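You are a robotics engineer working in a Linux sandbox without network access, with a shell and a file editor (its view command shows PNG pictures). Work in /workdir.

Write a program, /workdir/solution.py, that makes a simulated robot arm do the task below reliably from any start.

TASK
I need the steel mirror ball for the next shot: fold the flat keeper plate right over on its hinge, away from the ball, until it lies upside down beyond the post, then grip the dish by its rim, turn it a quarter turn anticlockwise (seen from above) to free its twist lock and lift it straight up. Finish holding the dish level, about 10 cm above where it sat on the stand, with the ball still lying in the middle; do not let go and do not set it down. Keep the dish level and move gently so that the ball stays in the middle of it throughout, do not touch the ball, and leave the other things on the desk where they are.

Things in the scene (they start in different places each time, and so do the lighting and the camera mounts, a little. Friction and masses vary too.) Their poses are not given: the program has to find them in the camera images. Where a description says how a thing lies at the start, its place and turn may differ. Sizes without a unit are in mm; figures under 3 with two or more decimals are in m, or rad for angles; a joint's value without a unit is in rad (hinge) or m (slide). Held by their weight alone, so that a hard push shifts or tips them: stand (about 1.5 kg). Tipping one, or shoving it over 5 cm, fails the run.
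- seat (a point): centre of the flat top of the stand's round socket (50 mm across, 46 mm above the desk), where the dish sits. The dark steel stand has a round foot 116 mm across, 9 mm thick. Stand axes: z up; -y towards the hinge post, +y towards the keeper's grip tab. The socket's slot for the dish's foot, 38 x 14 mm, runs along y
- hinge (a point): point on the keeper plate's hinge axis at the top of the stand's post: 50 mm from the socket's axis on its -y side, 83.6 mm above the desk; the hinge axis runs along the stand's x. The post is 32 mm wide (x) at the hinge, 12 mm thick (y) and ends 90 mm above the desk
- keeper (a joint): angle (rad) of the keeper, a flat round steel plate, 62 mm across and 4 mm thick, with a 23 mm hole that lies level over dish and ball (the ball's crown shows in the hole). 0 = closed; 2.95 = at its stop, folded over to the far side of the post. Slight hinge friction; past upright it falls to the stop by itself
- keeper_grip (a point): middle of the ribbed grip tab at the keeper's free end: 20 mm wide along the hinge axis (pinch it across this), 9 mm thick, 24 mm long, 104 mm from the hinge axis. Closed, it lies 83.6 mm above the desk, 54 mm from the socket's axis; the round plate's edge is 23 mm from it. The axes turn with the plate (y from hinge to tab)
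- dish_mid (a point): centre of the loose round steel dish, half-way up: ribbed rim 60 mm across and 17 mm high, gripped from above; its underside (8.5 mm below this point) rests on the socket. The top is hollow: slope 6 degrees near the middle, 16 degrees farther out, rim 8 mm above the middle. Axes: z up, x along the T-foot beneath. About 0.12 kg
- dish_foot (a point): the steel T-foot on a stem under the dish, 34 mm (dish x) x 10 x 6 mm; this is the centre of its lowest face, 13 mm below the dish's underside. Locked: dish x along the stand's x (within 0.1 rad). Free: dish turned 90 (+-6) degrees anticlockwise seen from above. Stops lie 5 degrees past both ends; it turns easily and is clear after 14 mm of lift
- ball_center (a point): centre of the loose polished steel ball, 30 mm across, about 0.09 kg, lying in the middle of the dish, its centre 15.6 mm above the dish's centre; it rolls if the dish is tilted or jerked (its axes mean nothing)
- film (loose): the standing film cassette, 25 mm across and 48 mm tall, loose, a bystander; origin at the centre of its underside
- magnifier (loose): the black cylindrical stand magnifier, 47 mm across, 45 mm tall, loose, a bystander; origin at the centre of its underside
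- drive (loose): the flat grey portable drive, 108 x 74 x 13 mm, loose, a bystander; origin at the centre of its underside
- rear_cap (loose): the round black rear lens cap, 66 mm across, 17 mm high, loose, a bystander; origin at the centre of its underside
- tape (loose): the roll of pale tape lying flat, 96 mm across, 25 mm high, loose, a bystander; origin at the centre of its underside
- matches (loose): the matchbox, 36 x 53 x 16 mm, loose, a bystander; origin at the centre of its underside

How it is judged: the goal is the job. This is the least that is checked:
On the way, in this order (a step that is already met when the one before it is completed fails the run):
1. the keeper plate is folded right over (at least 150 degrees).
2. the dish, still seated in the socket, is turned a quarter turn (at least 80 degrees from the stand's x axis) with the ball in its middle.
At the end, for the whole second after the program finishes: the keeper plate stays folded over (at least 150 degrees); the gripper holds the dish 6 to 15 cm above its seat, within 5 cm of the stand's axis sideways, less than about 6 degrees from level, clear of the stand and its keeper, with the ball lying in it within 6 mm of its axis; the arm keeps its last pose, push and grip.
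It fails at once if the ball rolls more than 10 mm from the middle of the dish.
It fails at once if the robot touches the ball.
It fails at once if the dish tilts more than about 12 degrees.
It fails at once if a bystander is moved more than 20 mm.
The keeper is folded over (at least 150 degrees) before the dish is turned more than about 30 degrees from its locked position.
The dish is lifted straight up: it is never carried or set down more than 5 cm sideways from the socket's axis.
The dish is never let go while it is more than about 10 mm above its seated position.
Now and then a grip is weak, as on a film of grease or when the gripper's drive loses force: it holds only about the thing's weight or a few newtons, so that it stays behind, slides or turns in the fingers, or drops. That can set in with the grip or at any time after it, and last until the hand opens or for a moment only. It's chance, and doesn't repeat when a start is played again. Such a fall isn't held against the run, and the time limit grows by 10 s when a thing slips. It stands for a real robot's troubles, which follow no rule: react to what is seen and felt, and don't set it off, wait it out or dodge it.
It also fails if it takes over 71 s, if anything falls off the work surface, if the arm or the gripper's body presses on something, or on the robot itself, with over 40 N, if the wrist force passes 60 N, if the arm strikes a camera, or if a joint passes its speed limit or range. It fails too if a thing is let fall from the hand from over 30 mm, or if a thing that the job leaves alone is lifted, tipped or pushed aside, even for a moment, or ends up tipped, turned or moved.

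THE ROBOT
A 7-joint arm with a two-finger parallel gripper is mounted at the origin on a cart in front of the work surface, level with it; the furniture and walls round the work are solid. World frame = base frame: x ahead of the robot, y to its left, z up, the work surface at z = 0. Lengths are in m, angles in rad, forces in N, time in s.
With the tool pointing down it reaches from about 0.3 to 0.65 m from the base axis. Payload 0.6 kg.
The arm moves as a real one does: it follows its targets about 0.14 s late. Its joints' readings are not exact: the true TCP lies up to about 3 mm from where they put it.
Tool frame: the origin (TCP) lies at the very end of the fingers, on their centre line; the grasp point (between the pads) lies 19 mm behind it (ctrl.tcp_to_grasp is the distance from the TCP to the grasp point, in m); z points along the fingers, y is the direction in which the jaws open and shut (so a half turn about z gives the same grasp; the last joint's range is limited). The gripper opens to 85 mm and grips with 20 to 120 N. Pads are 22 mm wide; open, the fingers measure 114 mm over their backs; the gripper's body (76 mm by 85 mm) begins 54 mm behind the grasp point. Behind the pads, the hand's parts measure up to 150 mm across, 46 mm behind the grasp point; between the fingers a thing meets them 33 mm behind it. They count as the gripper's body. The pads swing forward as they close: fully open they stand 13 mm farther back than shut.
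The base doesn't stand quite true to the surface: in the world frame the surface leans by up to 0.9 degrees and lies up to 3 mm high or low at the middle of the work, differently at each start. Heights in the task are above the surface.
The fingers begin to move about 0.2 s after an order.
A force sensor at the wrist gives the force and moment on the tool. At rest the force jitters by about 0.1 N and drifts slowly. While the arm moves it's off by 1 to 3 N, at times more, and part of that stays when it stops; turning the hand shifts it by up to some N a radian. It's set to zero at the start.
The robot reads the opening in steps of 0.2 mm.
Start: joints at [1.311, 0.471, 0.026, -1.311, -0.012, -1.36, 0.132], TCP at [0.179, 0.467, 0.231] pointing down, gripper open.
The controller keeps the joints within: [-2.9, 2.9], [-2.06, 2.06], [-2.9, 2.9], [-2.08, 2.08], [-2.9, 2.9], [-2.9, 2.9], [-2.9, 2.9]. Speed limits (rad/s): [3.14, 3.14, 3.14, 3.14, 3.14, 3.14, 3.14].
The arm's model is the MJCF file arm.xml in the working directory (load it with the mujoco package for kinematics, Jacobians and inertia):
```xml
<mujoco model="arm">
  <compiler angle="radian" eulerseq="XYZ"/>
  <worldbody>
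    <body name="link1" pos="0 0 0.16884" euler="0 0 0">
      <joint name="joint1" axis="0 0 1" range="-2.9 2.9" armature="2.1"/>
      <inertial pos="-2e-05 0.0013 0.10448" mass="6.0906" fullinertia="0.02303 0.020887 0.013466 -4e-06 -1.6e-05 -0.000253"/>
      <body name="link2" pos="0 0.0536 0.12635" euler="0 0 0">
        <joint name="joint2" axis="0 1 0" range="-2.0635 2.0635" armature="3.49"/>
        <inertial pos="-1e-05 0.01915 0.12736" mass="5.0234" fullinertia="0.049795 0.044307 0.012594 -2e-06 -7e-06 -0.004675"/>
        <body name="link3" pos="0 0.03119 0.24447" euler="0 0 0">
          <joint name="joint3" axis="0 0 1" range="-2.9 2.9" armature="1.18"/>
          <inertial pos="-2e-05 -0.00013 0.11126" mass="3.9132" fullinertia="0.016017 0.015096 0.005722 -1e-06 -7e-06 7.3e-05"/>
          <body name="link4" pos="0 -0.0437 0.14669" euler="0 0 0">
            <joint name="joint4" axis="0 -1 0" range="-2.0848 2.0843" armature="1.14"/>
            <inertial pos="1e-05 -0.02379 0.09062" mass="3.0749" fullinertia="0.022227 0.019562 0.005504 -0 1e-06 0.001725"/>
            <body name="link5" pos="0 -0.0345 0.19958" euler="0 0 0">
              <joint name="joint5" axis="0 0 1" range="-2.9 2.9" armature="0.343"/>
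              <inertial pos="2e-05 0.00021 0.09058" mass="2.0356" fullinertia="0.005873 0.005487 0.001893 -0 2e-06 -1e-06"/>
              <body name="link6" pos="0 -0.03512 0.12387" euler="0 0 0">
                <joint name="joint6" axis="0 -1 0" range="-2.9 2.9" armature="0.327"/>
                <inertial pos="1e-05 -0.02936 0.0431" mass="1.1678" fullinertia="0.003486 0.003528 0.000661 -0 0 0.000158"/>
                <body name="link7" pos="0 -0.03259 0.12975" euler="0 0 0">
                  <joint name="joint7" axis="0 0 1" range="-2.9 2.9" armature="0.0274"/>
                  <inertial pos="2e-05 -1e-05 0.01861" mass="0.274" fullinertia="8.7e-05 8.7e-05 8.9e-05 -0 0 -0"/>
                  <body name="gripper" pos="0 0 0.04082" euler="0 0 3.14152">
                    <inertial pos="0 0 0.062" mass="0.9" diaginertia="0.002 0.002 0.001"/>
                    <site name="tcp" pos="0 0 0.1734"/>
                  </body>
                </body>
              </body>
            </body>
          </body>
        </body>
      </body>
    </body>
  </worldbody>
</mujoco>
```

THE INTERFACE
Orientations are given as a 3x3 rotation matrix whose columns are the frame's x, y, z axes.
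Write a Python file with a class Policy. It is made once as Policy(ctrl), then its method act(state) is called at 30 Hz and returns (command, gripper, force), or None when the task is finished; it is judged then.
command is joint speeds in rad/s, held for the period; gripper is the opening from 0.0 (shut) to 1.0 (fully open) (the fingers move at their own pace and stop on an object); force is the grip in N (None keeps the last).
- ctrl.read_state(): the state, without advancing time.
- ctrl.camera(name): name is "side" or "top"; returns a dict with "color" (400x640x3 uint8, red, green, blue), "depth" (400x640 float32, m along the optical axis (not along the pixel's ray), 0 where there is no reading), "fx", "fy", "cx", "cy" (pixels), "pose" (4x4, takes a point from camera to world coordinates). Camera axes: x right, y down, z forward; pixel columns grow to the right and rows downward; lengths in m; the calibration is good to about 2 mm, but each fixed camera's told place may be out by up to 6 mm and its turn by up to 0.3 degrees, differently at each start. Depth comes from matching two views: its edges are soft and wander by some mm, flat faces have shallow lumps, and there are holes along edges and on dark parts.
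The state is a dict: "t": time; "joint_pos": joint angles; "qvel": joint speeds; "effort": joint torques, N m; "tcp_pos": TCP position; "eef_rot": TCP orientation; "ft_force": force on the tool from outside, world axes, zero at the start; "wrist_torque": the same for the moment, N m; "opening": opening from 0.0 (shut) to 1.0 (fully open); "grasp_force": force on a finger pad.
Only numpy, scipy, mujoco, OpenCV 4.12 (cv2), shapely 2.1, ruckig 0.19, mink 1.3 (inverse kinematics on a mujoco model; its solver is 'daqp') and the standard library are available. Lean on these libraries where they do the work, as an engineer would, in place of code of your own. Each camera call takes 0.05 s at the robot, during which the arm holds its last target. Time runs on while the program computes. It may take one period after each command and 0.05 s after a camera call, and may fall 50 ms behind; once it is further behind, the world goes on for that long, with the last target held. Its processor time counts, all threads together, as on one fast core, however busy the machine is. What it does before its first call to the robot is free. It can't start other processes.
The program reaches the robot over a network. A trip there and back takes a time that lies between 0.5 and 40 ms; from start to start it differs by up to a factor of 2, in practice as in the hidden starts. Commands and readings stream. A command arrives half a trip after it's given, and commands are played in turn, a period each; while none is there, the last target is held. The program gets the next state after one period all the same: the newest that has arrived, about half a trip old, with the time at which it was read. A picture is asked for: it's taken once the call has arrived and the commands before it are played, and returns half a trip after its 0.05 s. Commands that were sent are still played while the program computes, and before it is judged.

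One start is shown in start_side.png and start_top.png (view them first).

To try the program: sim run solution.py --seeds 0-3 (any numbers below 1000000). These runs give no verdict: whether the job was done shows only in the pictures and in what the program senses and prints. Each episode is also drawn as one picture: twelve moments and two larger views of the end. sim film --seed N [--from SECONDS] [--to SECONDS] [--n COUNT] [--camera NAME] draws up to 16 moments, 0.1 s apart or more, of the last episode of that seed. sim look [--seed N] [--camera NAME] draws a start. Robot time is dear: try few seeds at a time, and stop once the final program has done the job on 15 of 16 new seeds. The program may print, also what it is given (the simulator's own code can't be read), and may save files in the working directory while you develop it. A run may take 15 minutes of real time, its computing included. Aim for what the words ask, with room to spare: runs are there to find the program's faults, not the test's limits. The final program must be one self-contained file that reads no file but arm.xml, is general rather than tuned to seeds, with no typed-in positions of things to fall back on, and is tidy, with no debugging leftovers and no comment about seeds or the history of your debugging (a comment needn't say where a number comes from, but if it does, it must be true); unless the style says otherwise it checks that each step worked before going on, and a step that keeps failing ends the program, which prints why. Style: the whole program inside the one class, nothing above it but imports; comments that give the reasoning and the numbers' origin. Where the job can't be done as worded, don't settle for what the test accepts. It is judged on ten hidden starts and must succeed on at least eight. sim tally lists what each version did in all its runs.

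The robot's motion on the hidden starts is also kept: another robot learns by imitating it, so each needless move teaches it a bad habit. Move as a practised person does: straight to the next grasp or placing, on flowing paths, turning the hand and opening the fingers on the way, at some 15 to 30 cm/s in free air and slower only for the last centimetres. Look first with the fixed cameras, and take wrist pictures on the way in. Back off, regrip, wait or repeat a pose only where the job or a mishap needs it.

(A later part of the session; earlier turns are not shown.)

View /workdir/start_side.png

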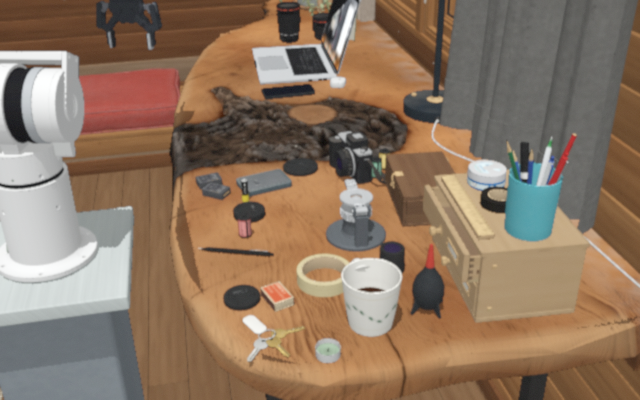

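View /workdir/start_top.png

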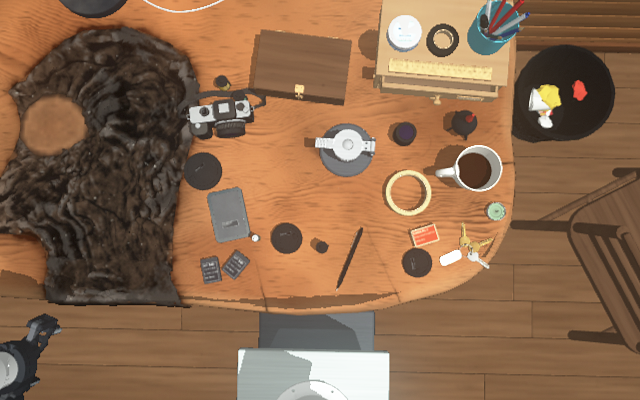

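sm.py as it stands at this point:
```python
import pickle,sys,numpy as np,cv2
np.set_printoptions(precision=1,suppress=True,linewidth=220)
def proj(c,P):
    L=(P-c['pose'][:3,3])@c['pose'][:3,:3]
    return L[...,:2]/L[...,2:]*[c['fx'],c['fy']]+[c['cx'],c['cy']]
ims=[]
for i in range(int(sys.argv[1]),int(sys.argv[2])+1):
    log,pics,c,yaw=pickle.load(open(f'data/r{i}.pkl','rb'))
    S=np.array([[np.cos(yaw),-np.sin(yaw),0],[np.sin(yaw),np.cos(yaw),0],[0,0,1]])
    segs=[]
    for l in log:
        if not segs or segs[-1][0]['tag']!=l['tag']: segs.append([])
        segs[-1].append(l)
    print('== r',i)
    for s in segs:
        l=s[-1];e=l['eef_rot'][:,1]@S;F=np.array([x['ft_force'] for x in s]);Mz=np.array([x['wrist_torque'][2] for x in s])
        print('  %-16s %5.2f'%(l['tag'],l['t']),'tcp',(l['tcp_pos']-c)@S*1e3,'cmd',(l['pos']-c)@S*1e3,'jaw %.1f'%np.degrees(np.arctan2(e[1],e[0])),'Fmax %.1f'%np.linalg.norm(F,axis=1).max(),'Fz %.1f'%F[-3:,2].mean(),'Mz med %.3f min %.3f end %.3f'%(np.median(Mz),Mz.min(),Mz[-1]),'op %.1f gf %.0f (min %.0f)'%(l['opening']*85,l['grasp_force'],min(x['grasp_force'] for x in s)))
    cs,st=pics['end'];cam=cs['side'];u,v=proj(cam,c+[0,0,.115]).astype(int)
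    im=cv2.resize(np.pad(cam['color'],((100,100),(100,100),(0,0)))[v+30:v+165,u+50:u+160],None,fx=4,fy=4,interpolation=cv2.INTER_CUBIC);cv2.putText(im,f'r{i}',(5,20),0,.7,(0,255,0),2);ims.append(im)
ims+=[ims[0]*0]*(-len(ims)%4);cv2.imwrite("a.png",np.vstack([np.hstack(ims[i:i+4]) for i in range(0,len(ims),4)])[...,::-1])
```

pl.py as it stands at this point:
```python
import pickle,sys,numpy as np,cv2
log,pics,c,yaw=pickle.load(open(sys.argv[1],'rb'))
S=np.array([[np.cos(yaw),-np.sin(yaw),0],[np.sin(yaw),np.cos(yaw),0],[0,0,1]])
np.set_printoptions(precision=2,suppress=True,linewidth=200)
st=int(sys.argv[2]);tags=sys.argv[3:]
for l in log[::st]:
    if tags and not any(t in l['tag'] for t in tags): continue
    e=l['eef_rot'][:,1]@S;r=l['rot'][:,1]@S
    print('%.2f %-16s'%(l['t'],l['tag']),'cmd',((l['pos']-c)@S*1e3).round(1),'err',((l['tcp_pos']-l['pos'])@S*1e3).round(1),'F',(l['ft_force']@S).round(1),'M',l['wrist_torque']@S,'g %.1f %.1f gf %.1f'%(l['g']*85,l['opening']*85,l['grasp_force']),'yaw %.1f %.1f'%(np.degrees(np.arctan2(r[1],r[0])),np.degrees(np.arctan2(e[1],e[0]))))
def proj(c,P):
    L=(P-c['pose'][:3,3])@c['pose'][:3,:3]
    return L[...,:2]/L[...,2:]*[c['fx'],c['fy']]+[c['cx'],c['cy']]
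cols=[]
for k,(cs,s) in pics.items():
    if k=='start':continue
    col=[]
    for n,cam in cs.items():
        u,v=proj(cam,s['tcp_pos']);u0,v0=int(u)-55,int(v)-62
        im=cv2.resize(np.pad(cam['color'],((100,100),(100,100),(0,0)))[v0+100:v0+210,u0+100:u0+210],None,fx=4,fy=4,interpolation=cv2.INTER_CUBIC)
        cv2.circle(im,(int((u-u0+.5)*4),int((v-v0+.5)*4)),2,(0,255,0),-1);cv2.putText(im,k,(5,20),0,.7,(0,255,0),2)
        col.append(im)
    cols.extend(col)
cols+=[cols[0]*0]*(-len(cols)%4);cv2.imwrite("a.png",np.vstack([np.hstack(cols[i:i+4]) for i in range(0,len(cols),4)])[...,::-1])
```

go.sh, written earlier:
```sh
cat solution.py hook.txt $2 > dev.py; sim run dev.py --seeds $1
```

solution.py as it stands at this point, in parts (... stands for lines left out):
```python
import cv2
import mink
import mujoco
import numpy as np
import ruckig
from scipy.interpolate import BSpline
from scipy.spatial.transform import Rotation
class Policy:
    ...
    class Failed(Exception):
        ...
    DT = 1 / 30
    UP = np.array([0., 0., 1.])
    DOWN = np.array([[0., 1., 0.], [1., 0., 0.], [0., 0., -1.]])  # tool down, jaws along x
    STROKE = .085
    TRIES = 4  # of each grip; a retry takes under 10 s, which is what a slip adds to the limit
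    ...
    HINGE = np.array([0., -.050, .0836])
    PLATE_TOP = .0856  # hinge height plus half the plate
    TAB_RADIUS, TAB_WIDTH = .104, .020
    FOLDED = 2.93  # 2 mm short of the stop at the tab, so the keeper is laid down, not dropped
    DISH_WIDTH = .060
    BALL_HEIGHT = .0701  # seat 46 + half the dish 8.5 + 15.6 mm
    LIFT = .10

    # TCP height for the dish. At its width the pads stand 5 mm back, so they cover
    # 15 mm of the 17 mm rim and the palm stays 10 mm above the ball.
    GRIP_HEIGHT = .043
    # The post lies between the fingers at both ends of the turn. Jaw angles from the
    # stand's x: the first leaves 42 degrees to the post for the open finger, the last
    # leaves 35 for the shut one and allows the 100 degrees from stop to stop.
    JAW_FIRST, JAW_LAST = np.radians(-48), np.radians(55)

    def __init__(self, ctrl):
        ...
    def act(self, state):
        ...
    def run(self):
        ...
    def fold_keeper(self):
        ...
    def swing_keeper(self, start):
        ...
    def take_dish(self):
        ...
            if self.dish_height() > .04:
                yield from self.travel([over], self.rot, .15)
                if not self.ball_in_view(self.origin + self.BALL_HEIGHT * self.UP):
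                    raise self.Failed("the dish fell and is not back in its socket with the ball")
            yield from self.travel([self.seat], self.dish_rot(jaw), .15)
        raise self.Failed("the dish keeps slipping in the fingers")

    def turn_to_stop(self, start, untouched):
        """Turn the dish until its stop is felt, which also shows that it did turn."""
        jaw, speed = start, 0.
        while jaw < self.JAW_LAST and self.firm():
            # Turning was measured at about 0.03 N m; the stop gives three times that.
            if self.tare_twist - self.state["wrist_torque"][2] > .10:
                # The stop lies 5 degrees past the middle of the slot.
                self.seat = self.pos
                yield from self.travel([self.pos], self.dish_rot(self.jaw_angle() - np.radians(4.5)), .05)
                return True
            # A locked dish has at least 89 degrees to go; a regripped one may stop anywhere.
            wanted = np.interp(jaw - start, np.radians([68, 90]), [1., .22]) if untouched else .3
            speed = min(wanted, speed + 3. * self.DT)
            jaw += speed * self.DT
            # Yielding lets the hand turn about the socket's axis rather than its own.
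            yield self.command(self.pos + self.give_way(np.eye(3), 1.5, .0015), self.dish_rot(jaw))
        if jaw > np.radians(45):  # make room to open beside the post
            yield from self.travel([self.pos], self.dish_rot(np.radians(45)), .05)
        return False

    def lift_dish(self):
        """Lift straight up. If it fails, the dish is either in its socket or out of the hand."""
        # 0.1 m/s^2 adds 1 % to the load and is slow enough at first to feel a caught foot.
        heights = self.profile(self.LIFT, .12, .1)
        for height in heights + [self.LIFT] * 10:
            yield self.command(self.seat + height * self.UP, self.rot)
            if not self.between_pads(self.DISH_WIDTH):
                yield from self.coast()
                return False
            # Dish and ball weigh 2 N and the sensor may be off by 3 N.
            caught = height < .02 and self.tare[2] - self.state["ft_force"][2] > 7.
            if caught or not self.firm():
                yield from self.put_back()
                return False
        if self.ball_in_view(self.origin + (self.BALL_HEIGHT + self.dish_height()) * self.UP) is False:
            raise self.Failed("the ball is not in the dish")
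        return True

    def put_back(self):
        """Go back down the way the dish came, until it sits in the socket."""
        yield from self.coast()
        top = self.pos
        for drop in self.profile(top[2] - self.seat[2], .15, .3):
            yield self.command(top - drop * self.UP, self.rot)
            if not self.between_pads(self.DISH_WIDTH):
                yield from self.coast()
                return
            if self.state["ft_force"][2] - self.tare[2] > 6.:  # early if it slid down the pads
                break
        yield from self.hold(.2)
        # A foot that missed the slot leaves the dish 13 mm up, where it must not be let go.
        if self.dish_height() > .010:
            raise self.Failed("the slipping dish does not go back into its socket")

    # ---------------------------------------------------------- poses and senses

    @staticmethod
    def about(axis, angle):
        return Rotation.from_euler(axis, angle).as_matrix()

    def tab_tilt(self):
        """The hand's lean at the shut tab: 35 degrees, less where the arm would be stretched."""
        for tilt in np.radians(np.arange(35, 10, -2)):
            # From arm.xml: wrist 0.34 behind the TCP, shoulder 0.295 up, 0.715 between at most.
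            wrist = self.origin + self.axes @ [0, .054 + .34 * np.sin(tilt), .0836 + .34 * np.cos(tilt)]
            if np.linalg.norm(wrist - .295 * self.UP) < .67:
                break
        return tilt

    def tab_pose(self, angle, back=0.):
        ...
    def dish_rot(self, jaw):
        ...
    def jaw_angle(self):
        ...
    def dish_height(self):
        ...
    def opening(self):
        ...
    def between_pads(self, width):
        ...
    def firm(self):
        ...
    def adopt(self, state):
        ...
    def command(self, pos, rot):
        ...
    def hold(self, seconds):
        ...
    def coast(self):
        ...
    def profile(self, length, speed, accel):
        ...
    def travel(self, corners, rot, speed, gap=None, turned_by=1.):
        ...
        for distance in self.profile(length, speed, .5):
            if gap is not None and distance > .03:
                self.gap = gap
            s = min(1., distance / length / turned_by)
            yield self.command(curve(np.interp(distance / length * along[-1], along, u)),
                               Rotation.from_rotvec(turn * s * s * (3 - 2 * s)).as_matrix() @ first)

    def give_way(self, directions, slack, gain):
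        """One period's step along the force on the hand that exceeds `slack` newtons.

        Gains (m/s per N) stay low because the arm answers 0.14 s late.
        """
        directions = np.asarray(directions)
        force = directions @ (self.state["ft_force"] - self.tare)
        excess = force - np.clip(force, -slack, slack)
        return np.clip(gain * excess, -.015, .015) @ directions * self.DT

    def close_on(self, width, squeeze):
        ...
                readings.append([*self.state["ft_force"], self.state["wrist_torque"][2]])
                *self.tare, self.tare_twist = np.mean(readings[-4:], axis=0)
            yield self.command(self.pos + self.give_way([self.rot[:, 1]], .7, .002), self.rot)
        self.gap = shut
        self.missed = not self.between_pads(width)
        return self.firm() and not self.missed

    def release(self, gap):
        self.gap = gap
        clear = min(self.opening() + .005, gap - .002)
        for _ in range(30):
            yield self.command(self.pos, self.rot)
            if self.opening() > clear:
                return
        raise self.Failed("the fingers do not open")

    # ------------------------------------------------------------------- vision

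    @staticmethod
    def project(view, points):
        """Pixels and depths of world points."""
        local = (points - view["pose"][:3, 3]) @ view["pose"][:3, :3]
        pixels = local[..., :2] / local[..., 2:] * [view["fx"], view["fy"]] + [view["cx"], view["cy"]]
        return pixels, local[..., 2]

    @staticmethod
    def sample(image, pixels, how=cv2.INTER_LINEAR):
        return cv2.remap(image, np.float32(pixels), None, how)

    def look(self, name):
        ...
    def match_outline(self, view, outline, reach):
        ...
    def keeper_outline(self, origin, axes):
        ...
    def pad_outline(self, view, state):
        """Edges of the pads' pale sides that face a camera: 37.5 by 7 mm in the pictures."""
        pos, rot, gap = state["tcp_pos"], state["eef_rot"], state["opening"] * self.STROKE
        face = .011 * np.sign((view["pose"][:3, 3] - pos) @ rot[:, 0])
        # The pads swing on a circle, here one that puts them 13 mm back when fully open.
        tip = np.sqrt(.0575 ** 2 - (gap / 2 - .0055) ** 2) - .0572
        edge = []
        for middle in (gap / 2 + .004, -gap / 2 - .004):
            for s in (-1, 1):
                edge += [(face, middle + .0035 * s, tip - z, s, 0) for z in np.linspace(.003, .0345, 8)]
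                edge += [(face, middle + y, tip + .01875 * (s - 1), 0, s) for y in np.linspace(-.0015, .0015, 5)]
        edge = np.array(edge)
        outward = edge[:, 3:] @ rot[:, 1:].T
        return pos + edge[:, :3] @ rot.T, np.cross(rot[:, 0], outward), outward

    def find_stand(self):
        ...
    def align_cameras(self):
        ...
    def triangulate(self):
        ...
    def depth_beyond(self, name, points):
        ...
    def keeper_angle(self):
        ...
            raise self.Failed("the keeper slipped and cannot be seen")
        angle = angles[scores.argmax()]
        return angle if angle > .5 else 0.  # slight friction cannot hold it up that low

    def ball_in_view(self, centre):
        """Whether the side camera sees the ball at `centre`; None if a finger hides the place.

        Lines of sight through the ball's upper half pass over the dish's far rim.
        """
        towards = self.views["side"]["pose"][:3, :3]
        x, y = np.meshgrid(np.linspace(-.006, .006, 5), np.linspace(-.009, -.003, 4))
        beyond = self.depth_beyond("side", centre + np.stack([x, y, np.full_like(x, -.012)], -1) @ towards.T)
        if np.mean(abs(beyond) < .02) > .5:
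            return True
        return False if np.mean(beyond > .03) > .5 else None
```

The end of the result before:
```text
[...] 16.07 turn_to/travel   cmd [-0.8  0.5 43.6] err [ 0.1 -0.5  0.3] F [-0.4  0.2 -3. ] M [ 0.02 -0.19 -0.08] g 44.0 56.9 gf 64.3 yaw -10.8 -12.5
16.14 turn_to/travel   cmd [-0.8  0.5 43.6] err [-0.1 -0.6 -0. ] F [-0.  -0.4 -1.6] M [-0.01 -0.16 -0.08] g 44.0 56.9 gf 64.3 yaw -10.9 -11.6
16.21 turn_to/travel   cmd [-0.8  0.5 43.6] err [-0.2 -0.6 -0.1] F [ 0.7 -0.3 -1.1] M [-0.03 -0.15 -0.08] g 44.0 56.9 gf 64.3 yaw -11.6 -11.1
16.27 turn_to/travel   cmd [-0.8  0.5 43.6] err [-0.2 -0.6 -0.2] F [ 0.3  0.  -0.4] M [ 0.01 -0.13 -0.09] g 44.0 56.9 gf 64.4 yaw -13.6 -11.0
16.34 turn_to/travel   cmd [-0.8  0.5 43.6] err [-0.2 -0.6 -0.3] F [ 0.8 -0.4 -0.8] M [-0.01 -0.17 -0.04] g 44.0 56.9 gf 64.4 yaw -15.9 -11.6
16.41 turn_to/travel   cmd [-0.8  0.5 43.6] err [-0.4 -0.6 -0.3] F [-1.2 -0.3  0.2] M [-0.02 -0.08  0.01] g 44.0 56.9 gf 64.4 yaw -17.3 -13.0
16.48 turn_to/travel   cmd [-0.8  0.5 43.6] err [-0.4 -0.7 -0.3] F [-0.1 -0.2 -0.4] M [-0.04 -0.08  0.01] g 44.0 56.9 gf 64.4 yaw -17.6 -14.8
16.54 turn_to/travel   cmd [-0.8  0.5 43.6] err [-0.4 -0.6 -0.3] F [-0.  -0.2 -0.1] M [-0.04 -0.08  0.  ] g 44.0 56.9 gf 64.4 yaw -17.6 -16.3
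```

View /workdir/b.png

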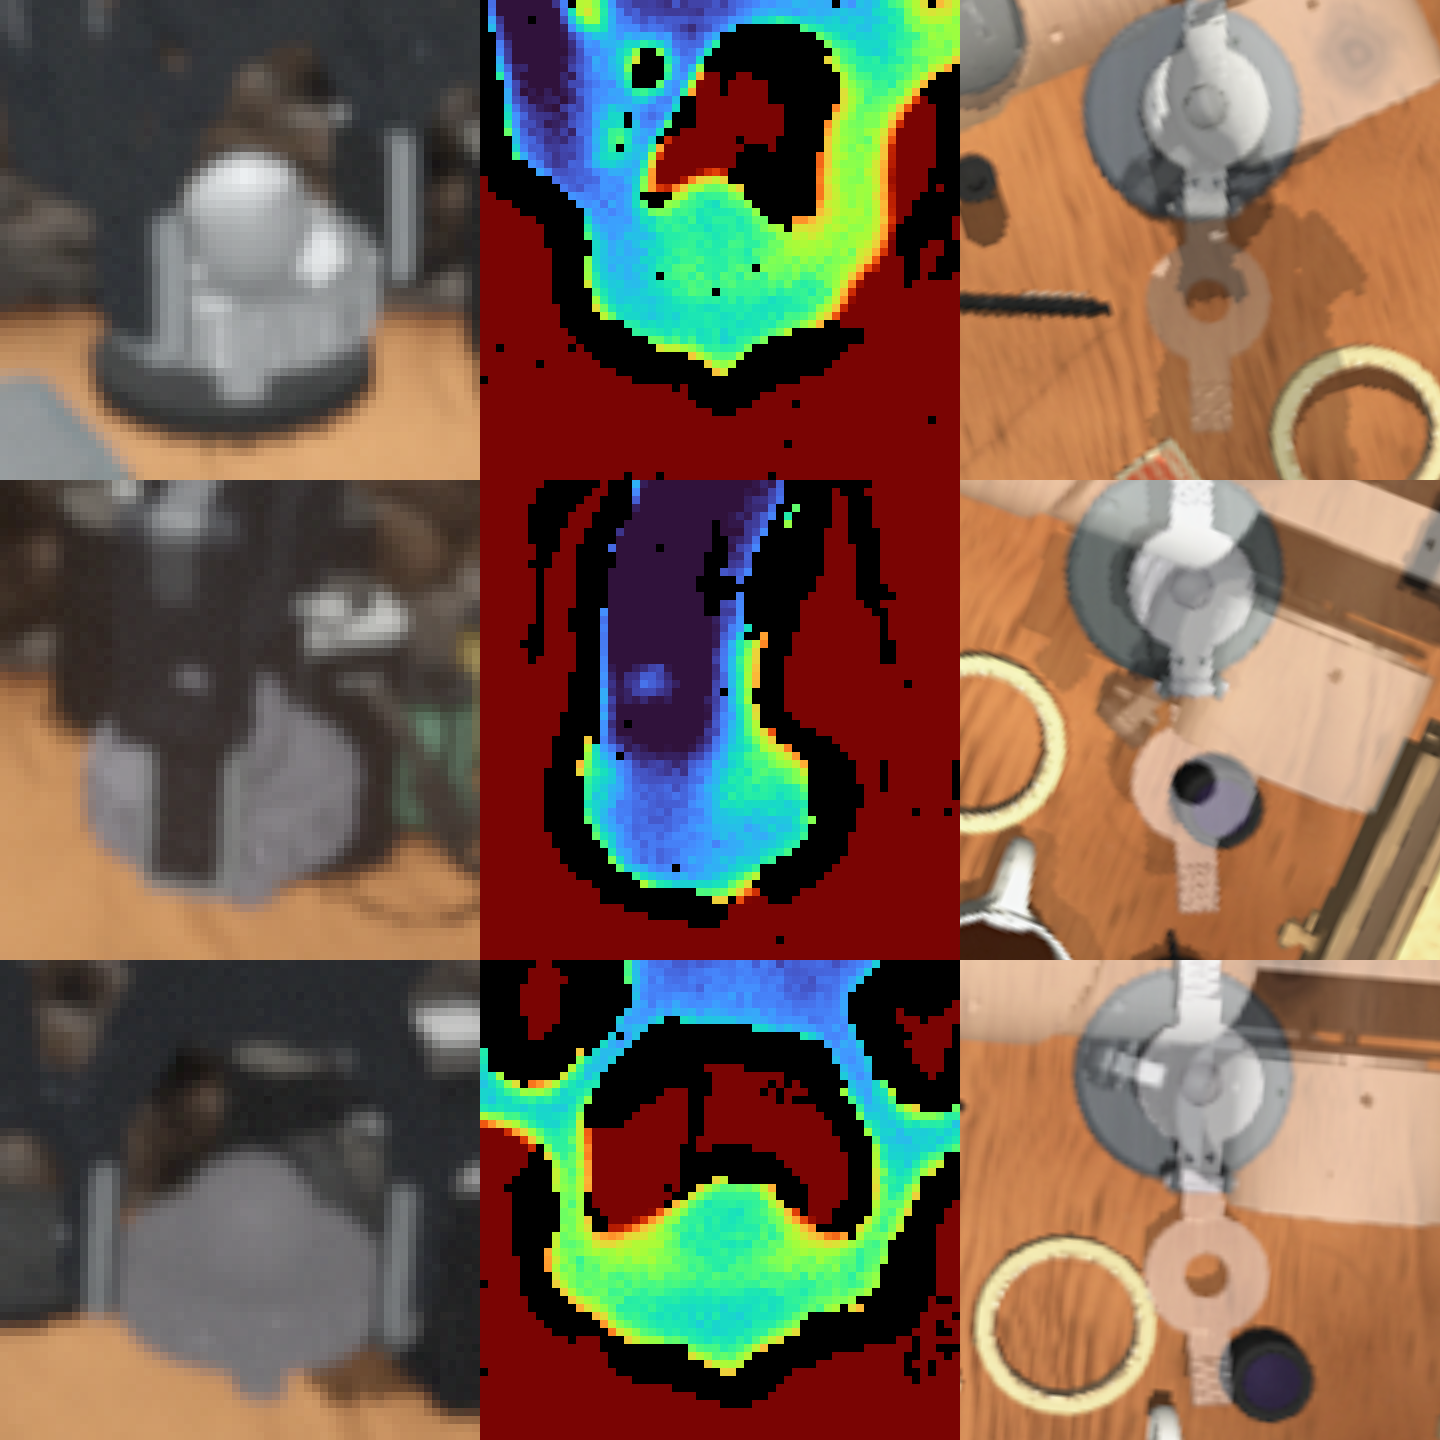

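```bash
cd /workdir; cat > ed.py <<'E'
s=open('solution.py').read()
def rep(a,b):
    global s
    assert s.count(a)==1,a
    s=s.replace(a,b)
def body(start,end,new):
    global s
    i=s.index(start);j=s.index(end,i);s=s[:i]+new+s[j:]
body('    def turn_to_stop','    def lift_dish','''    def turn_to_stop(self, start, untouched):
        """Turn the dish until its stop is felt, which also shows that it did turn."""
        # A locked dish has at least 89 degrees to go; a regripped one may stop anywhere.
        earliest = start + np.radians(88) * untouched
        jaw, speed, twists = start, 0., [self.tare_moment[2]] * 20
        while jaw < self.JAW_LAST and self.firm():
            # The stand itself was seen to turn at 0.08 N m, so the stop is only a small
            # step above the running friction. The sensor's noise is under 0.01 N m.
            twists = [*twists[1:], self.state["wrist_torque"][2]]
            if jaw >= earliest and np.median(twists) - np.mean(twists[-2:]) > .035:
                self.seat = self.pos
                # The stop lies 5 degrees past the middle of the slot.
                middle = max(self.jaw_angle() - np.radians(3.5), earliest if untouched else -np.inf)
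                yield from self.travel([self.pos], self.dish_rot(middle), .05)
                return True
            wanted = np.interp(jaw - start, np.radians([72, 92]), [1., .25]) if untouched else .3
            speed = min(wanted, speed + 3. * self.DT)
            jaw += speed * self.DT
            # Yielding lets the hand turn about the socket's axis rather than its own.
            step = self.give_way_sideways() + self.give_way([self.UP], 2.5, .0015)
            yield self.command(self.pos + step, self.dish_rot(jaw))
        if jaw > np.radians(45):  # make room to open beside the post
            yield from self.travel([self.pos], self.dish_rot(np.radians(45)), .05)
        return False

''')
rep('''            yield self.command(self.seat + height * self.UP, self.rot)
''','''            if self.dish_height() < .014:  # the slot still guides the foot
                self.seat = self.seat + self.give_way_sideways()
            yield self.command(self.seat + height * self.UP, self.rot)
''')
rep('self.tare[2] - self.state["ft_force"][2] > 7.','self.tare_force[2] - self.state["ft_force"][2] > 7.')
rep('- self.tare[2] > 6.','- self.tare_force[2] > 6.')
body('    def give_way','    def release','''    def give_way(self, directions, slack, gain, force=None):
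        """One period's step along the force on the hand that exceeds `slack` newtons.

        Gains (m/s per N) stay low because the arm answers 0.14 s late.
        """
        if force is None:
            force = self.state["ft_force"] - self.tare_force
        push = np.asarray(directions) @ force
        excess = push - np.clip(push, -slack, slack)
        return np.clip(gain * excess, -.015, .015) @ np.asarray(directions) * self.DT

    def give_way_sideways(self):
        """The same for the upright hand, with the side force taken from the quieter moments.

        Force and moment readings together put the sensor 0.19 m above the pads.
        """
        force = np.cross(self.state["wrist_torque"] - self.tare_moment, -self.UP) / .19
        return self.give_way(np.eye(3)[:2], .6, .002, force)

    def close_on(self, width, squeeze):
        """Close gently on a thing, centring on it. True if the grip is firm."""
        self.squeeze = squeeze
        # Only a fifth and 4 mm past its width: fingers that lose the dish stop short of the ball.
        shut = .8 * width - .004
        readings, waited, gripped = [], 0., 0.
        while waited < .6 and gripped < .09:
            before = self.gap
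            self.gap = max(shut, self.gap - (.07 if self.gap > width + .008 else .035) * self.DT)
            waited += self.DT * (self.gap == shut)
            gripped += self.DT * self.firm()
            if len(readings) < 9:  # until the arm has settled; the fingers do not touch yet
                readings.append([self.state["ft_force"], self.state["wrist_torque"]])
                self.tare_force, self.tare_moment = np.mean(readings[-4:], axis=0)
            # The pads swing forward as they bed in; backing off as much keeps them from pressing down.
            bedding = np.clip([before, self.gap], width - .003, width + .002)
            swing = np.diff(self.pad_tip(bedding)) * self.rot[:, 2]
            yield self.command(self.pos - swing + self.give_way([self.rot[:, 1]], .7, .002), self.rot)
        self.gap = shut
        self.missed = not self.between_pads(width)
        return self.firm() and not self.missed

''')
rep('''        # The pads swing on a circle, here one that puts them 13 mm back when fully open.
        tip = np.sqrt(.0575 ** 2 - (gap / 2 - .0055) ** 2) - .0572
''','''        tip = self.pad_tip(gap)
''')
rep('''    def tab_tilt''','''    @staticmethod
    def pad_tip(gap):
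        """Tool z of the pads' ends: they swing on a circle that puts them 13 mm back when fully open."""
        return np.sqrt(.0575 ** 2 - (gap / 2 - .0055) ** 2) - .0572

    def tab_tilt''')
body('''        Lines of sight through the ball's''','''        return False if np.mean''','''        Without the ball, a line of sight just above its centre would go on some 45 mm
        past its surface, to the dish's far rim.
        """
        towards = self.views["side"]["pose"][:3, :3]
        x, y = np.meshgrid(np.linspace(-.004, .004, 5), np.linspace(-.006, 0, 4))
        beyond = self.depth_beyond("side", centre + np.stack([x, y, np.full_like(x, -.014)], -1) @ towards.T)
        if np.mean(abs(beyond) < .028) > .4:
            return True
''')
rep('np.mean(beyond > .03) > .5','np.mean(beyond > .028) > .5')
rep('GRIP_HEIGHT = .043','GRIP_HEIGHT = .0425')
open('solution.py','w').write(s)
E
python ed.py; python - <<'E'
import numpy as np
M=np.cross([0,0,-.19],[3,1,0]);print(np.cross(M,[0,0,-1])/.19)
E
sh go.sh 5-8; python sm.py 4 7
```

View /workdir/a.png

```text
[3. 1. 0.]
seed 5: ran (17.82 s, 0.05 s of it while the program computed)
  peaks (forces smoothed over 0.04 s; joint_speed as a share of its limit): {'wrist_N': 7.3, 'joint_speed': 0.53}
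  printed:
    Done at 16.4 s: keeper folded over, dish held 9.9 cm above its seat.
    data/r5.pkl yaw -10.0 m [-1.7 -1.3] 6.0; tri [557.6, -24.0, 1.0] 0.7; m [-2.7 -2.6] 6.1; m [-1.7  0.9] 6.0; tri [560.5, -28.5, -0.5] 0.5; ball True
seed 6: ran (17.04 s)
  peaks (forces smoothed over 0.04 s; joint_speed as a share of its limit): {'wrist_N': 7.35, 'joint_speed': 0.56}
  printed:
    Done at 15.6 s: keeper folded over, dish held 9.9 cm above its seat.
    data/r4.pkl yaw -1.8 m [ 0.7 -3.1] 5.9; tri [487.9, 60.8, 1.9] 1.4; m [ 1.3 -2.1] 5.8; m [-0.7  0.4] 5.0; tri [486.6, 57.9, 3.0] 1.1; ball True
seed 7: ran (17.23 s)
  peaks (forces smoothed over 0.04 s; joint_speed as a share of its limit): {'wrist_N': 7.3, 'joint_speed': 0.55}
  printed:
    Done at 15.8 s: keeper folded over, dish held 9.9 cm above its seat.
    data/r6.pkl yaw 3.0 m [-3.8 -0.8] 5.6; tri [495.6, 10.9, 0.9] 1.2; m [-3.1 -0.8] 5.5; m [-2.1 -0.2] 5.9; tri [497.8, 5.7, 2.8] 1.1; ball True
seed 8: ran (17.19 s, 0.05 s of it while the program computed)
  peaks (forces smoothed over 0.04 s; joint_speed as a share of its limit): {'wrist_N': 9.32, 'joint_speed': 0.54}
  printed:
    Done at 15.7 s: keeper folded over, dish held 9.9 cm above its seat.
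    data/r7.pkl yaw -8.5 m [1.4 1.7] 6.3; tri [517.4, 56.8, -1.4] 1.0; m [0.7 2.1] 6.0; m [-0.7  0.6] 5.9; tri [517.4, 56.8, 0.3] 0.3; ball True
seed 5 drawn, picture: /workdir/pics/film_21_5.png
seed 6 drawn, picture: /workdir/pics/film_21_6.png
seed 7 drawn, picture: /workdir/pics/film_21_7.png
seed 8 drawn, picture: /workdir/pics/film_21_8.png
4 run
== r 4
  travel            2.54 tcp [  1.6  73.5 109.1] cmd [  1.2  73.5 106.3] jaw -0.0 Fmax 3.9 Fz -0.5 Mz med -0.016 min -0.044 end -0.016 op 55.0 gf 0 (min 0)
  hold              2.64 tcp [  2.   73.2 107.6] cmd [  1.2  73.5 106.3] jaw 0.0 Fmax 0.7 Fz -0.4 Mz med -0.030 min -0.040 end -0.021 op 55.0 gf 0 (min 0)
  travel            3.58 tcp [-0.4 47.7 75.8] cmd [ 0.  47.7 74.6] jaw -0.1 Fmax 2.5 Fz -1.4 Mz med -0.031 min -0.048 end -0.041 op 36.0 gf 0 (min 0)
  close_o           4.25 tcp [ 0.  47.3 74.2] cmd [ 0.1 47.8 74.7] jaw -0.0 Fmax 1.6 Fz -0.4 Mz med -0.043 min -0.053 end -0.015 op 19.4 gf 21 (min 0)
  swing_k           7.08 tcp [  -0.2 -154.3   95.7] cmd [   0.8 -153.2   93.9] jaw -0.1 Fmax 7.0 Fz 2.7 Mz med 0.021 min -0.066 end 0.019 op 19.4 gf 19 (min 19)
  swing_k/hold      7.18 tcp [  -0.  -153.9   94.2] cmd [   0.8 -153.2   93.9] jaw -0.1 Fmax 4.6 Fz 2.5 Mz med 0.016 min 0.005 end 0.005 op 19.4 gf 19 (min 19)
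  release           7.45 tcp [   0.1 -152.7   93.3] cmd [   0.8 -153.2   93.9] jaw -0.0 Fmax 4.7 Fz 2.1 Mz med 0.031 min -0.018 end -0.018 op 23.0 gf 0 (min 0)
  travel            9.35 tcp [-0.3 -0.1 45.2] cmd [ 0.   0.  42.5] jaw -48.1 Fmax 3.0 Fz -0.7 Mz med -0.002 min -0.020 end 0.004 op 80.1 gf 0 (min 0)
  close_o          10.12 tcp [-0.6  0.6 43.1] cmd [-1.3  1.4 43.7] jaw -48.0 Fmax 8.0 Fz 6.3 Mz med 0.014 min 0.004 end 0.006 op 57.1 gf 64 (min 0)
  turn_to          12.48 tcp [ 2.6  2.  43.3] cmd [ 3.7  2.6 44. ] jaw 46.4 Fmax 5.0 Fz -1.5 Mz med -0.024 min -0.057 end -0.057 op 57.1 gf 64 (min 64)
  turn_to/travel   12.98 tcp [ 2.5  1.4 43.2] cmd [ 3.7  2.6 44. ] jaw 44.4 Fmax 3.0 Fz -0.1 Mz med -0.089 min -0.125 end 0.006 op 57.1 gf 64 (min 64)
  lift_di          15.55 tcp [  3.2   2.  143.2] cmd [  3.7   2.6 144. ] jaw 43.3 Fmax 3.9 Fz -2.2 Mz med -0.003 min -0.027 end -0.002 op 57.1 gf 64 (min 64)
== r 5
  travel            2.99 tcp [  0.3  77.9 119.1] cmd [ -3.7  74.6 108.8] jaw 0.0 Fmax 4.3 Fz -0.4 Mz med 0.005 min -0.036 end 0.005 op 55.0 gf 0 (min 0)
  hold              3.09 tcp [  0.8  77.6 117.9] cmd [ -3.7  74.6 108.8] jaw 0.0 Fmax 0.8 Fz -0.6 Mz med -0.005 min -0.024 end -0.024 op 55.0 gf 0 (min 0)
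  travel            4.09 tcp [-0.4 47.5 75.5] cmd [-0.  47.7 74.6] jaw -0.1 Fmax 2.4 Fz -0.3 Mz med -0.011 min -0.026 end -0.003 op 36.0 gf 0 (min 0)
  close_o           4.76 tcp [-0.  47.2 74.1] cmd [-0.  47.8 74.7] jaw -0.0 Fmax 1.2 Fz 0.3 Mz med -0.006 min -0.016 end 0.097 op 19.4 gf 21 (min 0)
  swing_k           7.59 tcp [  -0.6 -154.4   94.3] cmd [   0.2 -153.7   93.2] jaw -0.1 Fmax 6.6 Fz 2.5 Mz med 0.059 min -0.066 end 0.032 op 19.4 gf 19 (min 19)
  swing_k/hold      7.69 tcp [  -0.5 -154.4   93.1] cmd [   0.2 -153.7   93.2] jaw -0.1 Fmax 4.4 Fz 2.1 Mz med 0.033 min 0.030 end 0.033 op 19.4 gf 19 (min 19)
  release           7.96 tcp [  -0.4 -153.3   92.4] cmd [   0.2 -153.7   93.2] jaw -0.1 Fmax 4.5 Fz 1.6 Mz med 0.033 min 0.012 end 0.012 op 23.0 gf 0 (min 0)
  travel            9.89 tcp [-0.2 -0.1 44.9] cmd [ 0.   0.  42.5] jaw -48.1 Fmax 4.2 Fz 0.1 Mz med 0.002 min -0.020 end -0.001 op 80.1 gf 0 (min 0)
  close_o          10.66 tcp [-0.3  0.1 43. ] cmd [-0.9  1.  43.7] jaw -48.1 Fmax 6.4 Fz 5.7 Mz med 0.000 min -0.016 end 0.000 op 57.1 gf 64 (min 0)
  turn_to          13.26 tcp [ 3.7  0.8 43.4] cmd [ 4.7  2.3 44.1] jaw 49.7 Fmax 4.5 Fz -1.5 Mz med -0.013 min -0.076 end -0.076 op 57.1 gf 64 (min 64)
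  turn_to/travel   13.76 tcp [ 3.8  1.5 43.4] cmd [ 4.7  2.3 44.1] jaw 47.7 Fmax 2.7 Fz 0.6 Mz med -0.070 min -0.115 end 0.017 op 57.1 gf 64 (min 64)
  lift_di          16.32 tcp [  4.3   1.6 143.2] cmd [  4.7   2.3 144.1] jaw 46.6 Fmax 3.2 Fz -2.0 Mz med 0.001 min -0.019 end 0.010 op 57.1 gf 64 (min 64)
== r 6
  travel            2.67 tcp [  0.1  77.  113.1] cmd [ -1.9  75.9 105.4] jaw -0.0 Fmax 4.3 Fz -0.3 Mz med 0.001 min -0.017 end 0.003 op 55.0 gf 0 (min 0)
  hold              2.77 tcp [  0.4  76.8 111.5] cmd [ -1.9  75.9 105.4] jaw 0.0 Fmax 1.1 Fz -0.3 Mz med 0.000 min -0.005 end 0.000 op 55.0 gf 0 (min 0)
  travel            3.74 tcp [-0.7 47.7 75.6] cmd [ 0.  47.7 74.6] jaw -0.1 Fmax 2.4 Fz -0.9 Mz med -0.002 min -0.012 end -0.012 op 36.0 gf 0 (min 0)
  close_o           4.41 tcp [ 0.  47.4 74.3] cmd [ 0.  47.8 74.7] jaw 0.0 Fmax 1.1 Fz -0.1 Mz med -0.001 min -0.009 end 0.238 op 19.4 gf 21 (min 0)
  swing_k           7.24 tcp [  -1.8 -154.6   95.1] cmd [   0.  -154.1   94.1] jaw -0.1 Fmax 6.6 Fz 2.5 Mz med 0.075 min -0.041 end 0.029 op 19.4 gf 19 (min 19)
  swing_k/hold      7.34 tcp [  -1.3 -154.4   94. ] cmd [   0.  -154.1   94.1] jaw -0.0 Fmax 3.9 Fz 2.6 Mz med 0.038 min 0.035 end 0.040 op 19.4 gf 19 (min 19)
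  release           7.61 tcp [  -0.7 -153.5   93.4] cmd [   0.  -154.1   94.1] jaw -0.0 Fmax 3.8 Fz 2.0 Mz med 0.066 min -0.007 end -0.007 op 23.0 gf 0 (min 0)
  travel            9.51 tcp [ 0.1 -0.2 45.6] cmd [ 0.   0.  42.5] jaw -48.1 Fmax 2.8 Fz -0.7 Mz med -0.000 min -0.013 end -0.006 op 80.1 gf 0 (min 0)
  close_o          10.28 tcp [-0.6  0.3 43. ] cmd [-0.8  0.9 43.7] jaw -48.0 Fmax 6.3 Fz 5.1 Mz med 0.006 min -0.012 end 0.001 op 57.1 gf 64 (min 0)
  turn_to          12.68 tcp [ 3.6  0.5 43.4] cmd [ 4.5  1.  43.9] jaw 46.9 Fmax 4.0 Fz -0.8 Mz med -0.017 min -0.087 end -0.087 op 57.1 gf 64 (min 64)
  turn_to/travel   13.18 tcp [ 3.6 -0.  43.4] cmd [ 4.5  1.  43.9] jaw 44.8 Fmax 4.0 Fz 2.7 Mz med -0.089 min -0.117 end 0.002 op 57.1 gf 64 (min 64)
  lift_di          15.74 tcp [  4.    0.4 143.1] cmd [  4.5   1.  143.9] jaw 43.8 Fmax 3.6 Fz -1.9 Mz med -0.004 min -0.017 end -0.004 op 57.1 gf 64 (min 64)
== r 7
  travel            2.69 tcp [  2.4  73.2 110.1] cmd [  0.   70.7 105.7] jaw 0.0 Fmax 3.5 Fz -0.3 Mz med -0.004 min -0.022 end -0.002 op 55.0 gf 0 (min 0)
  hold              2.79 tcp [  2.8  72.8 108.7] cmd [  0.   70.7 105.7] jaw 0.0 Fmax 0.9 Fz 0.5 Mz med -0.004 min -0.013 end -0.004 op 55.0 gf 0 (min 0)
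  travel            3.73 tcp [ 0.1 47.9 76.5] cmd [-0.  47.7 74.6] jaw -0.1 Fmax 2.2 Fz 0.9 Mz med -0.006 min -0.022 end -0.005 op 36.0 gf 0 (min 0)
  close_o           4.40 tcp [ 0.1 47.1 74.1] cmd [ 0.  47.8 74.7] jaw -0.0 Fmax 2.1 Fz 0.7 Mz med -0.007 min -0.015 end 0.176 op 19.4 gf 21 (min 0)
  swing_k           7.23 tcp [  -0.2 -155.4   95.1] cmd [   0.3 -154.1   93.3] jaw -0.2 Fmax 6.4 Fz 2.6 Mz med 0.073 min -0.006 end 0.002 op 19.4 gf 19 (min 19)
  swing_k/hold      7.33 tcp [  -0.1 -154.8   93.6] cmd [   0.3 -154.1   93.3] jaw -0.1 Fmax 4.5 Fz 1.7 Mz med 0.005 min -0.010 end 0.007 op 19.4 gf 19 (min 19)
  release           7.60 tcp [  -0.2 -153.8   92.7] cmd [   0.3 -154.1   93.3] jaw -0.1 Fmax 5.8 Fz 2.5 Mz med 0.001 min -0.009 end -0.001 op 23.0 gf 0 (min 0)
  travel            9.53 tcp [-0.3 -0.1 44.8] cmd [ 0.   0.  42.5] jaw -48.1 Fmax 3.3 Fz -1.1 Mz med -0.007 min -0.035 end -0.025 op 80.1 gf 0 (min 0)
  close_o          10.30 tcp [-0.7  1.  43. ] cmd [-1.3  1.4 43.7] jaw -48.0 Fmax 9.0 Fz 7.1 Mz med -0.011 min -0.023 end 0.014 op 57.1 gf 64 (min 0)
  turn_to          12.63 tcp [ 2.2  2.6 43.1] cmd [ 3.5  3.4 44. ] jaw 45.9 Fmax 5.8 Fz -2.5 Mz med -0.018 min -0.062 end -0.062 op 57.1 gf 64 (min 63)
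  turn_to/travel   13.13 tcp [ 2.7  1.9 43.1] cmd [ 3.5  3.4 44. ] jaw 43.9 Fmax 3.2 Fz -1.7 Mz med -0.070 min -0.106 end 0.017 op 57.1 gf 64 (min 64)
  lift_di          15.70 tcp [  3.1   2.8 143.1] cmd [  3.5   3.4 144. ] jaw 42.8 Fmax 4.1 Fz -2.8 Mz med 0.025 min 0.012 end 0.034 op 57.1 gf 64 (min 64)
```

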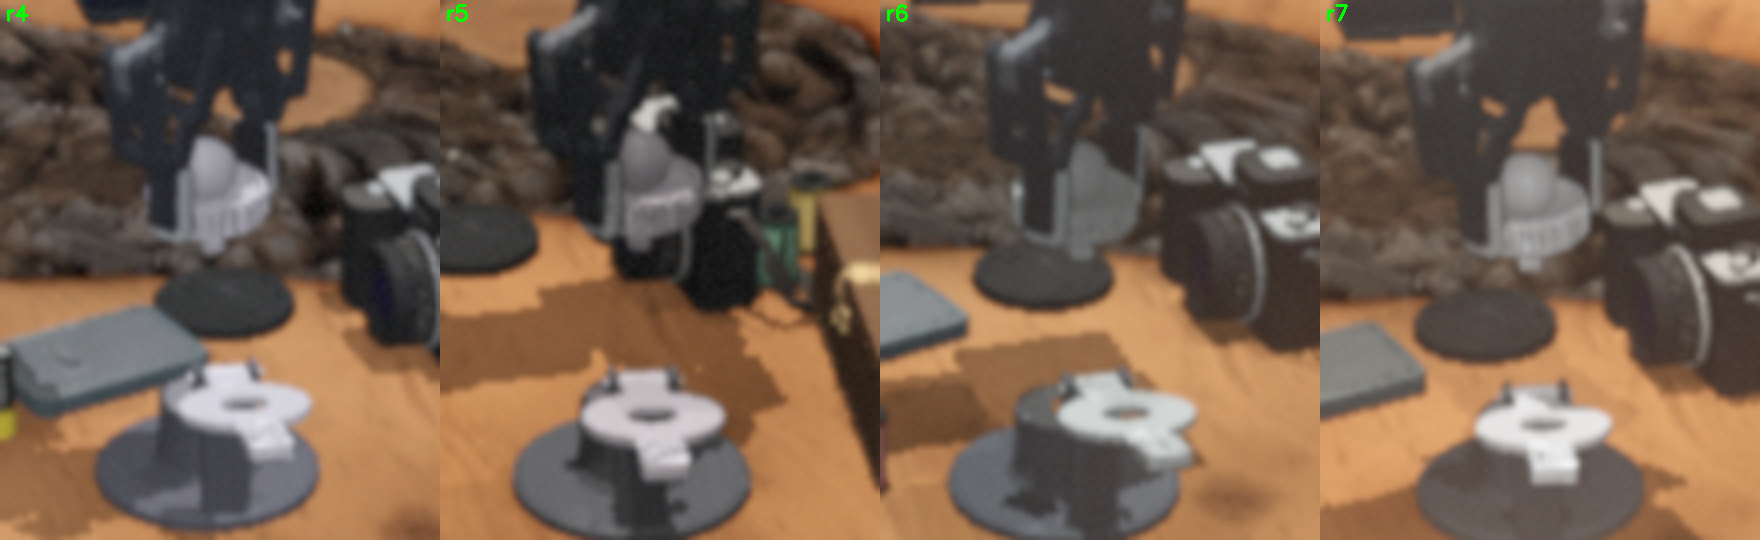

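```bash
cd /workdir; cat > c.py <<'E'
import pickle,numpy as np,cv2,sys
from solution import Policy
from scipy.spatial import cKDTree
np.set_printoptions(precision=1,suppress=True,linewidth=200)
class C:
    def camera(s,n): return s.d[n]
    def read_state(s): return s.st
c=C()
for i in range(int(sys.argv[1]),int(sys.argv[2])+1):
    log,pics,o,yaw=pickle.load(open(f'data/r{i}.pkl','rb'));V=list(pics.values())
    p=Policy(c);c.d={**V[0][0],**V[1][0]};start=c.d;p.find_stand();c.d={**V[2][0],**V[3][0]};c.st=V[3][1];p.align_cameras()
    S=p.axes;c.d=pics['end'][0];c.st=pics['end'][1];top=p.look('top');side=p.look('side')
    A=S@p.about('x',2.95-np.pi);a=np.radians(np.r_[-60:61:6,120:241:6]);N=np.c_[np.cos(a),np.sin(a),0*a]@A.T
    cen=p.origin+S@p.HINGE+A@[0,-.05,.002]
    sh,sc=p.match_outline(top,(cen+.031*N,np.cross(A[:,2],N),N),6)
    d=sh-p.pixel_error['top'];w=top['pose'][:3,:3]@[*d,0]*1.3/664*1e3
    sh2,sc2=p.match_outline(side,p.pad_outline(side,c.st),6)
    # hand-model clearance to the clutter
    cam=start['top'];v,u=np.mgrid[:400,:640];z=cv2.medianBlur(cam['depth'],5)
    P=(np.stack([(u-cam['cx'])/cam['fx']*z,(v-cam['cy'])/cam['fy']*z,z],-1)@cam['pose'][:3,:3].T+cam['pose'][:3,3])[z>0]
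    P=P[(P[:,2]>.02)&(P[:,0]>.3)&(np.linalg.norm(P[:,:2]-o[:2],axis=1)>.08)];T=cKDTree(P);best={}
    for l in log[::2]:
        g=l['opening']*.085/2;t=p.pad_tip(2*g)
        H=[(x,s*y,z) for s in(-1,1) for x,y,z in[(.011,g+.014,t),(-.011,g+.014,t),(.02,g+.032,t-.048),(-.02,g+.032,t-.048),(.014,.065,-.1),(-.014,.065,-.1),(.038,.03,-.075),(-.038,.03,-.075),(.04,.03,-.15),(-.04,.03,-.15)]]
        dd=T.query(l['tcp_pos']+np.array(H)@l['eef_rot'].T)[0].min();k='in' if l['t']<6 else 'out';best[k]=min(best.get(k,1),round(dd*1e3)/1e3)
    print(i,'folded plate moved',w@S,'%.1f'%sc,'| side pads end-hover px',sh2-p.pixel_error['side'],'%.1f'%sc2,best,'jmax',np.abs([l['q'] for l in log]).max(0).round(2).tolist(),'q4',max(l['q'][3] for l in log).round(2))
E
python c.py 1 7; python pl.py data/r6.pkl 3 swing | cut -c1-150
```

```text
1 folded plate moved [0.3 2.3 0.1] 5.1 | side pads end-hover px [ 0. -1.] 4.0 {'in': 0.053, 'out': 0.046} jmax [1.31, 0.96, 0.03, 1.67, 0.44, 1.7, 2.05] q4 -1.05
2 folded plate moved [1.2 1.4 0. ] 6.6 | side pads end-hover px [-1.4  0.8] 1.9 {'in': 0.107, 'out': 0.014} jmax [1.31, 1.01, 0.03, 1.78, 0.87, 1.44, 2.85] q4 -0.72
3 folded plate moved [3.4 2.9 0.3] 7.2 | side pads end-hover px [ 0.3 -1.1] 3.5 {'in': 0.084, 'out': 0.036} jmax [1.31, 0.81, 0.03, 1.59, 0.68, 1.47, 1.93] q4 -1.16
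4 folded plate moved [3.6 2.4 0.3] 7.8 | side pads end-hover px [-0.8 -0.4] 3.1 {'in': 0.049, 'out': 0.045} jmax [1.31, 0.89, 0.03, 1.63, 0.5, 1.62, 2.13] q4 -1.18
5 folded plate moved [2.4 2.5 0.3] 7.7 | side pads end-hover px [-0.9  0.4] 2.6 {'in': 0.072, 'out': 0.063} jmax [1.31, 1.05, 0.03, 1.39, 0.52, 1.68, 2.23] q4 -0.91
6 folded plate moved [3.5 1.9 0.2] 7.5 | side pads end-hover px [-0.8 -0.2] 2.5 {'in': 0.054, 'out': 0.045} jmax [1.31, 0.82, 0.03, 1.6, 0.59, 1.53, 2.33] q4 -1.31
7 folded plate moved [2.6 2.7 0.2] 8.2 | side pads end-hover px [-0.4 -0.5] 3.2 {'in': 0.055, 'out': 0.08} jmax [1.31, 1.02, 0.03, 1.53, 0.46, 1.72, 2.02] q4 -0.93
4.51 swing_k          cmd [ 0.  47.8 74.9] err [ 0.  -0.4 -0.6] F [ 0.8  0.4 -0.3] M [ 0.49 -0.2   0.23] g 12.0 19.4 gf 21.0 yaw 0.0 0.0
4.61 swing_k          cmd [ 0.  47.8 76.4] err [ 0.  -0.4 -2.1] F [ 0.7  0.6 -0.4] M [ 0.51 -0.19  0.23] g 12.0 19.4 gf 21.0 yaw 0.0 0.0
4.71 swing_k          cmd [ 0.  47.8 80.1] err [ 0.  -0.3 -5.8] F [ 1.1  0.5 -0.3] M [ 0.54 -0.25  0.23] g 12.0 19.4 gf 21.0 yaw 0.0 0.1
4.81 swing_k          cmd [ 0.  47.4 86.2] err [ -0.    0.1 -10.3] F [ 1.9  0.  -1.8] M [ 0.73 -0.44  0.4 ] g 12.0 19.4 gf 20.8 yaw 0.0 0.1
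4.91 swing_k          cmd [ 0.  46.2 94.7] err [ -0.6   1.3 -14.4] F [ 1.4 -0.6 -4.1] M [ 0.99 -0.36  0.35] g 12.0 19.4 gf 20.8 yaw 0.0 0.0
5.01 swing_k          cmd [  0.   43.6 105.5] err [ -0.8   3.1 -17.7] F [ 1.2  0.7 -2.9] M [ 0.99 -0.29  0.3 ] g 12.0 19.4 gf 20.8 yaw 0.0 0.0
5.11 swing_k          cmd [  0.   39.  117.9] err [ -0.9   5.8 -20.4] F [ 1.6  0.  -3.9] M [ 0.93 -0.28  0.27] g 12.0 19.4 gf 20.8 yaw 0.0 -0.0
5.21 swing_k          cmd [  0.   32.  130.6] err [ -1.    9.4 -21.5] F [ 1.8 -1.4 -4.5] M [ 0.87 -0.27  0.21] g 12.0 19.4 gf 20.8 yaw 0.0 -0.0
5.31 swing_k          cmd [  0.   23.1 142.3] err [ -1.1  12.8 -20.5] F [-0.2 -2.2 -5. ] M [ 0.85 -0.19  0.15] g 12.0 19.4 gf 20.8 yaw 0.0 -0.1
5.41 swing_k          cmd [  0.   12.5 152.4] err [ -1.2  15.6 -18.2] F [ 0.9 -1.  -4.5] M [ 0.85 -0.19  0.12] g 12.0 19.4 gf 20.8 yaw 0.0 -0.1
5.51 swing_k          cmd [  0.    0.7 161.1] err [ -1.4  18.  -15.7] F [ 0.6  0.8 -2.8] M [ 0.87 -0.3   0.16] g 12.0 19.4 gf 20.9 yaw 0.0 -0.1
5.61 swing_k          cmd [  0.1 -12.3 167.8] err [ -2.   19.8 -12.5] F [ 2.2  0.5 -6.1] M [ 0.93 -0.46  0.19] g 12.0 19.4 gf 21.1 yaw 0.0 -0.2
5.71 swing_k          cmd [  0.1 -26.2 172.5] err [-2.5 21.7 -9.5] F [ 1.1  0.2 -4.9] M [ 0.99 -0.39  0.14] g 12.0 19.4 gf 21.2 yaw 0.0 -0.2
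5.81 swing_k          cmd [  0.1 -40.6 175.4] err [-2.7 23.1 -6.2] F [-0.6  1.2 -3. ] M [ 1.02 -0.3   0.08] g 12.0 19.4 gf 21.4 yaw 0.0 -0.2
5.91 swing_k          cmd [  0.1 -55.2 176.1] err [-3.  24.  -2.7] F [-1.   2.4 -2.9] M [ 1.02 -0.2   0.04] g 12.0 19.4 gf 21.7 yaw 0.0 -0.2
6.01 swing_k          cmd [  0.1 -69.8 174.7] err [-3.2 24.2  1. ] F [-0.7  2.6 -0.2] M [ 0.96 -0.1  -0.01] g 12.0 19.4 gf 21.7 yaw 0.0 -0.2
6.11 swing_k          cmd [  0.1 -84.1 171.2] err [-3.3 23.9  4.8] F [-0.8  1.6 -0.8] M [ 0.88 -0.1  -0.01] g 12.0 19.4 gf 21.6 yaw 0.0 -0.2
6.21 swing_k          cmd [  0.  -97.7 165.7] err [-3.1 22.9  8.6] F [-0.6  2.8  0.6] M [ 0.77 -0.1  -0.02] g 12.0 19.4 gf 21.2 yaw 0.0 -0.2
6.31 swing_k          cmd [   0.  -110.4  158.2] err [-3.1 21.9 12.6] F [-0.9  2.3  0.8] M [ 0.78 -0.07 -0.02] g 12.0 19.4 gf 20.7 yaw 0.0 -0.2
6.41 swing_k          cmd [   0.  -121.8  148.9] err [-3.1 19.5 16.1] F [-0.2  0.5  1.4] M [ 0.52  0.01 -0.04] g 12.0 19.4 gf 20.2 yaw 0.0 -0.2
6.51 swing_k          cmd [   0.  -131.8  138.1] err [-3.2 16.6 19.3] F [-2.   0.1  2.7] M [ 0.25  0.09 -0.04] g 12.0 19.4 gf 19.8 yaw 0.0 -0.2
6.61 swing_k          cmd [   0.  -139.9  126.8] err [-3.2 13.  21.2] F [ 0.3 -1.8  5.1] M [-0.02  0.1  -0.04] g 12.0 19.4 gf 19.5 yaw 0.0 -0.2
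6.71 swing_k          cmd [   0.  -145.6  116.3] err [-3.2  8.6 20.8] F [-0.8 -2.4  2.9] M [-0.22  0.03 -0.01] g 12.0 19.4 gf 19.4 yaw 0.0 -0.3
6.81 swing_k          cmd [   0.  -149.4  107.6] err [-3.2  4.5 18.4] F [-0.2 -3.8  4.1] M [-0.37 -0.06 -0.01] g 12.0 19.4 gf 19.4 yaw 0.0 -0.3
6.91 swing_k          cmd [   0.  -151.7  100.9] err [-3.2  1.4 15.1] F [ 0.2 -3.5  3.3] M [-0.49 -0.1  -0.01] g 12.0 19.4 gf 19.4 yaw 0.0 -0.3
7.01 swing_k          cmd [   0.  -153.1   96.6] err [-3.1 -0.5 11. ] F [-0.5 -3.4  3.1] M [-0.54  0.03  0.01] g 12.0 19.4 gf 19.5 yaw 0.0 -0.3
7.11 swing_k          cmd [   0.  -153.8   94.6] err [-2.6 -0.9  5.9] F [-0.2 -2.9  2.5] M [-0.46  0.    0.02] g 12.0 19.4 gf 19.4 yaw 0.0 -0.2
7.21 swing_k          cmd [   0.  -154.1   94.1] err [-2.  -0.5  1.9] F [-0.6 -3.3  2.2] M [-0.42  0.02  0.02] g 12.0 19.4 gf 19.5 yaw 0.0 -0.1
7.31 swing_k/hold     cmd [   0.  -154.1   94.1] err [-1.5 -0.3  0.1] F [-0.3 -2.7  2.6] M [-0.43  0.08  0.04] g 12.0 19.4 gf 19.5 yaw 0.0 -0.1
```

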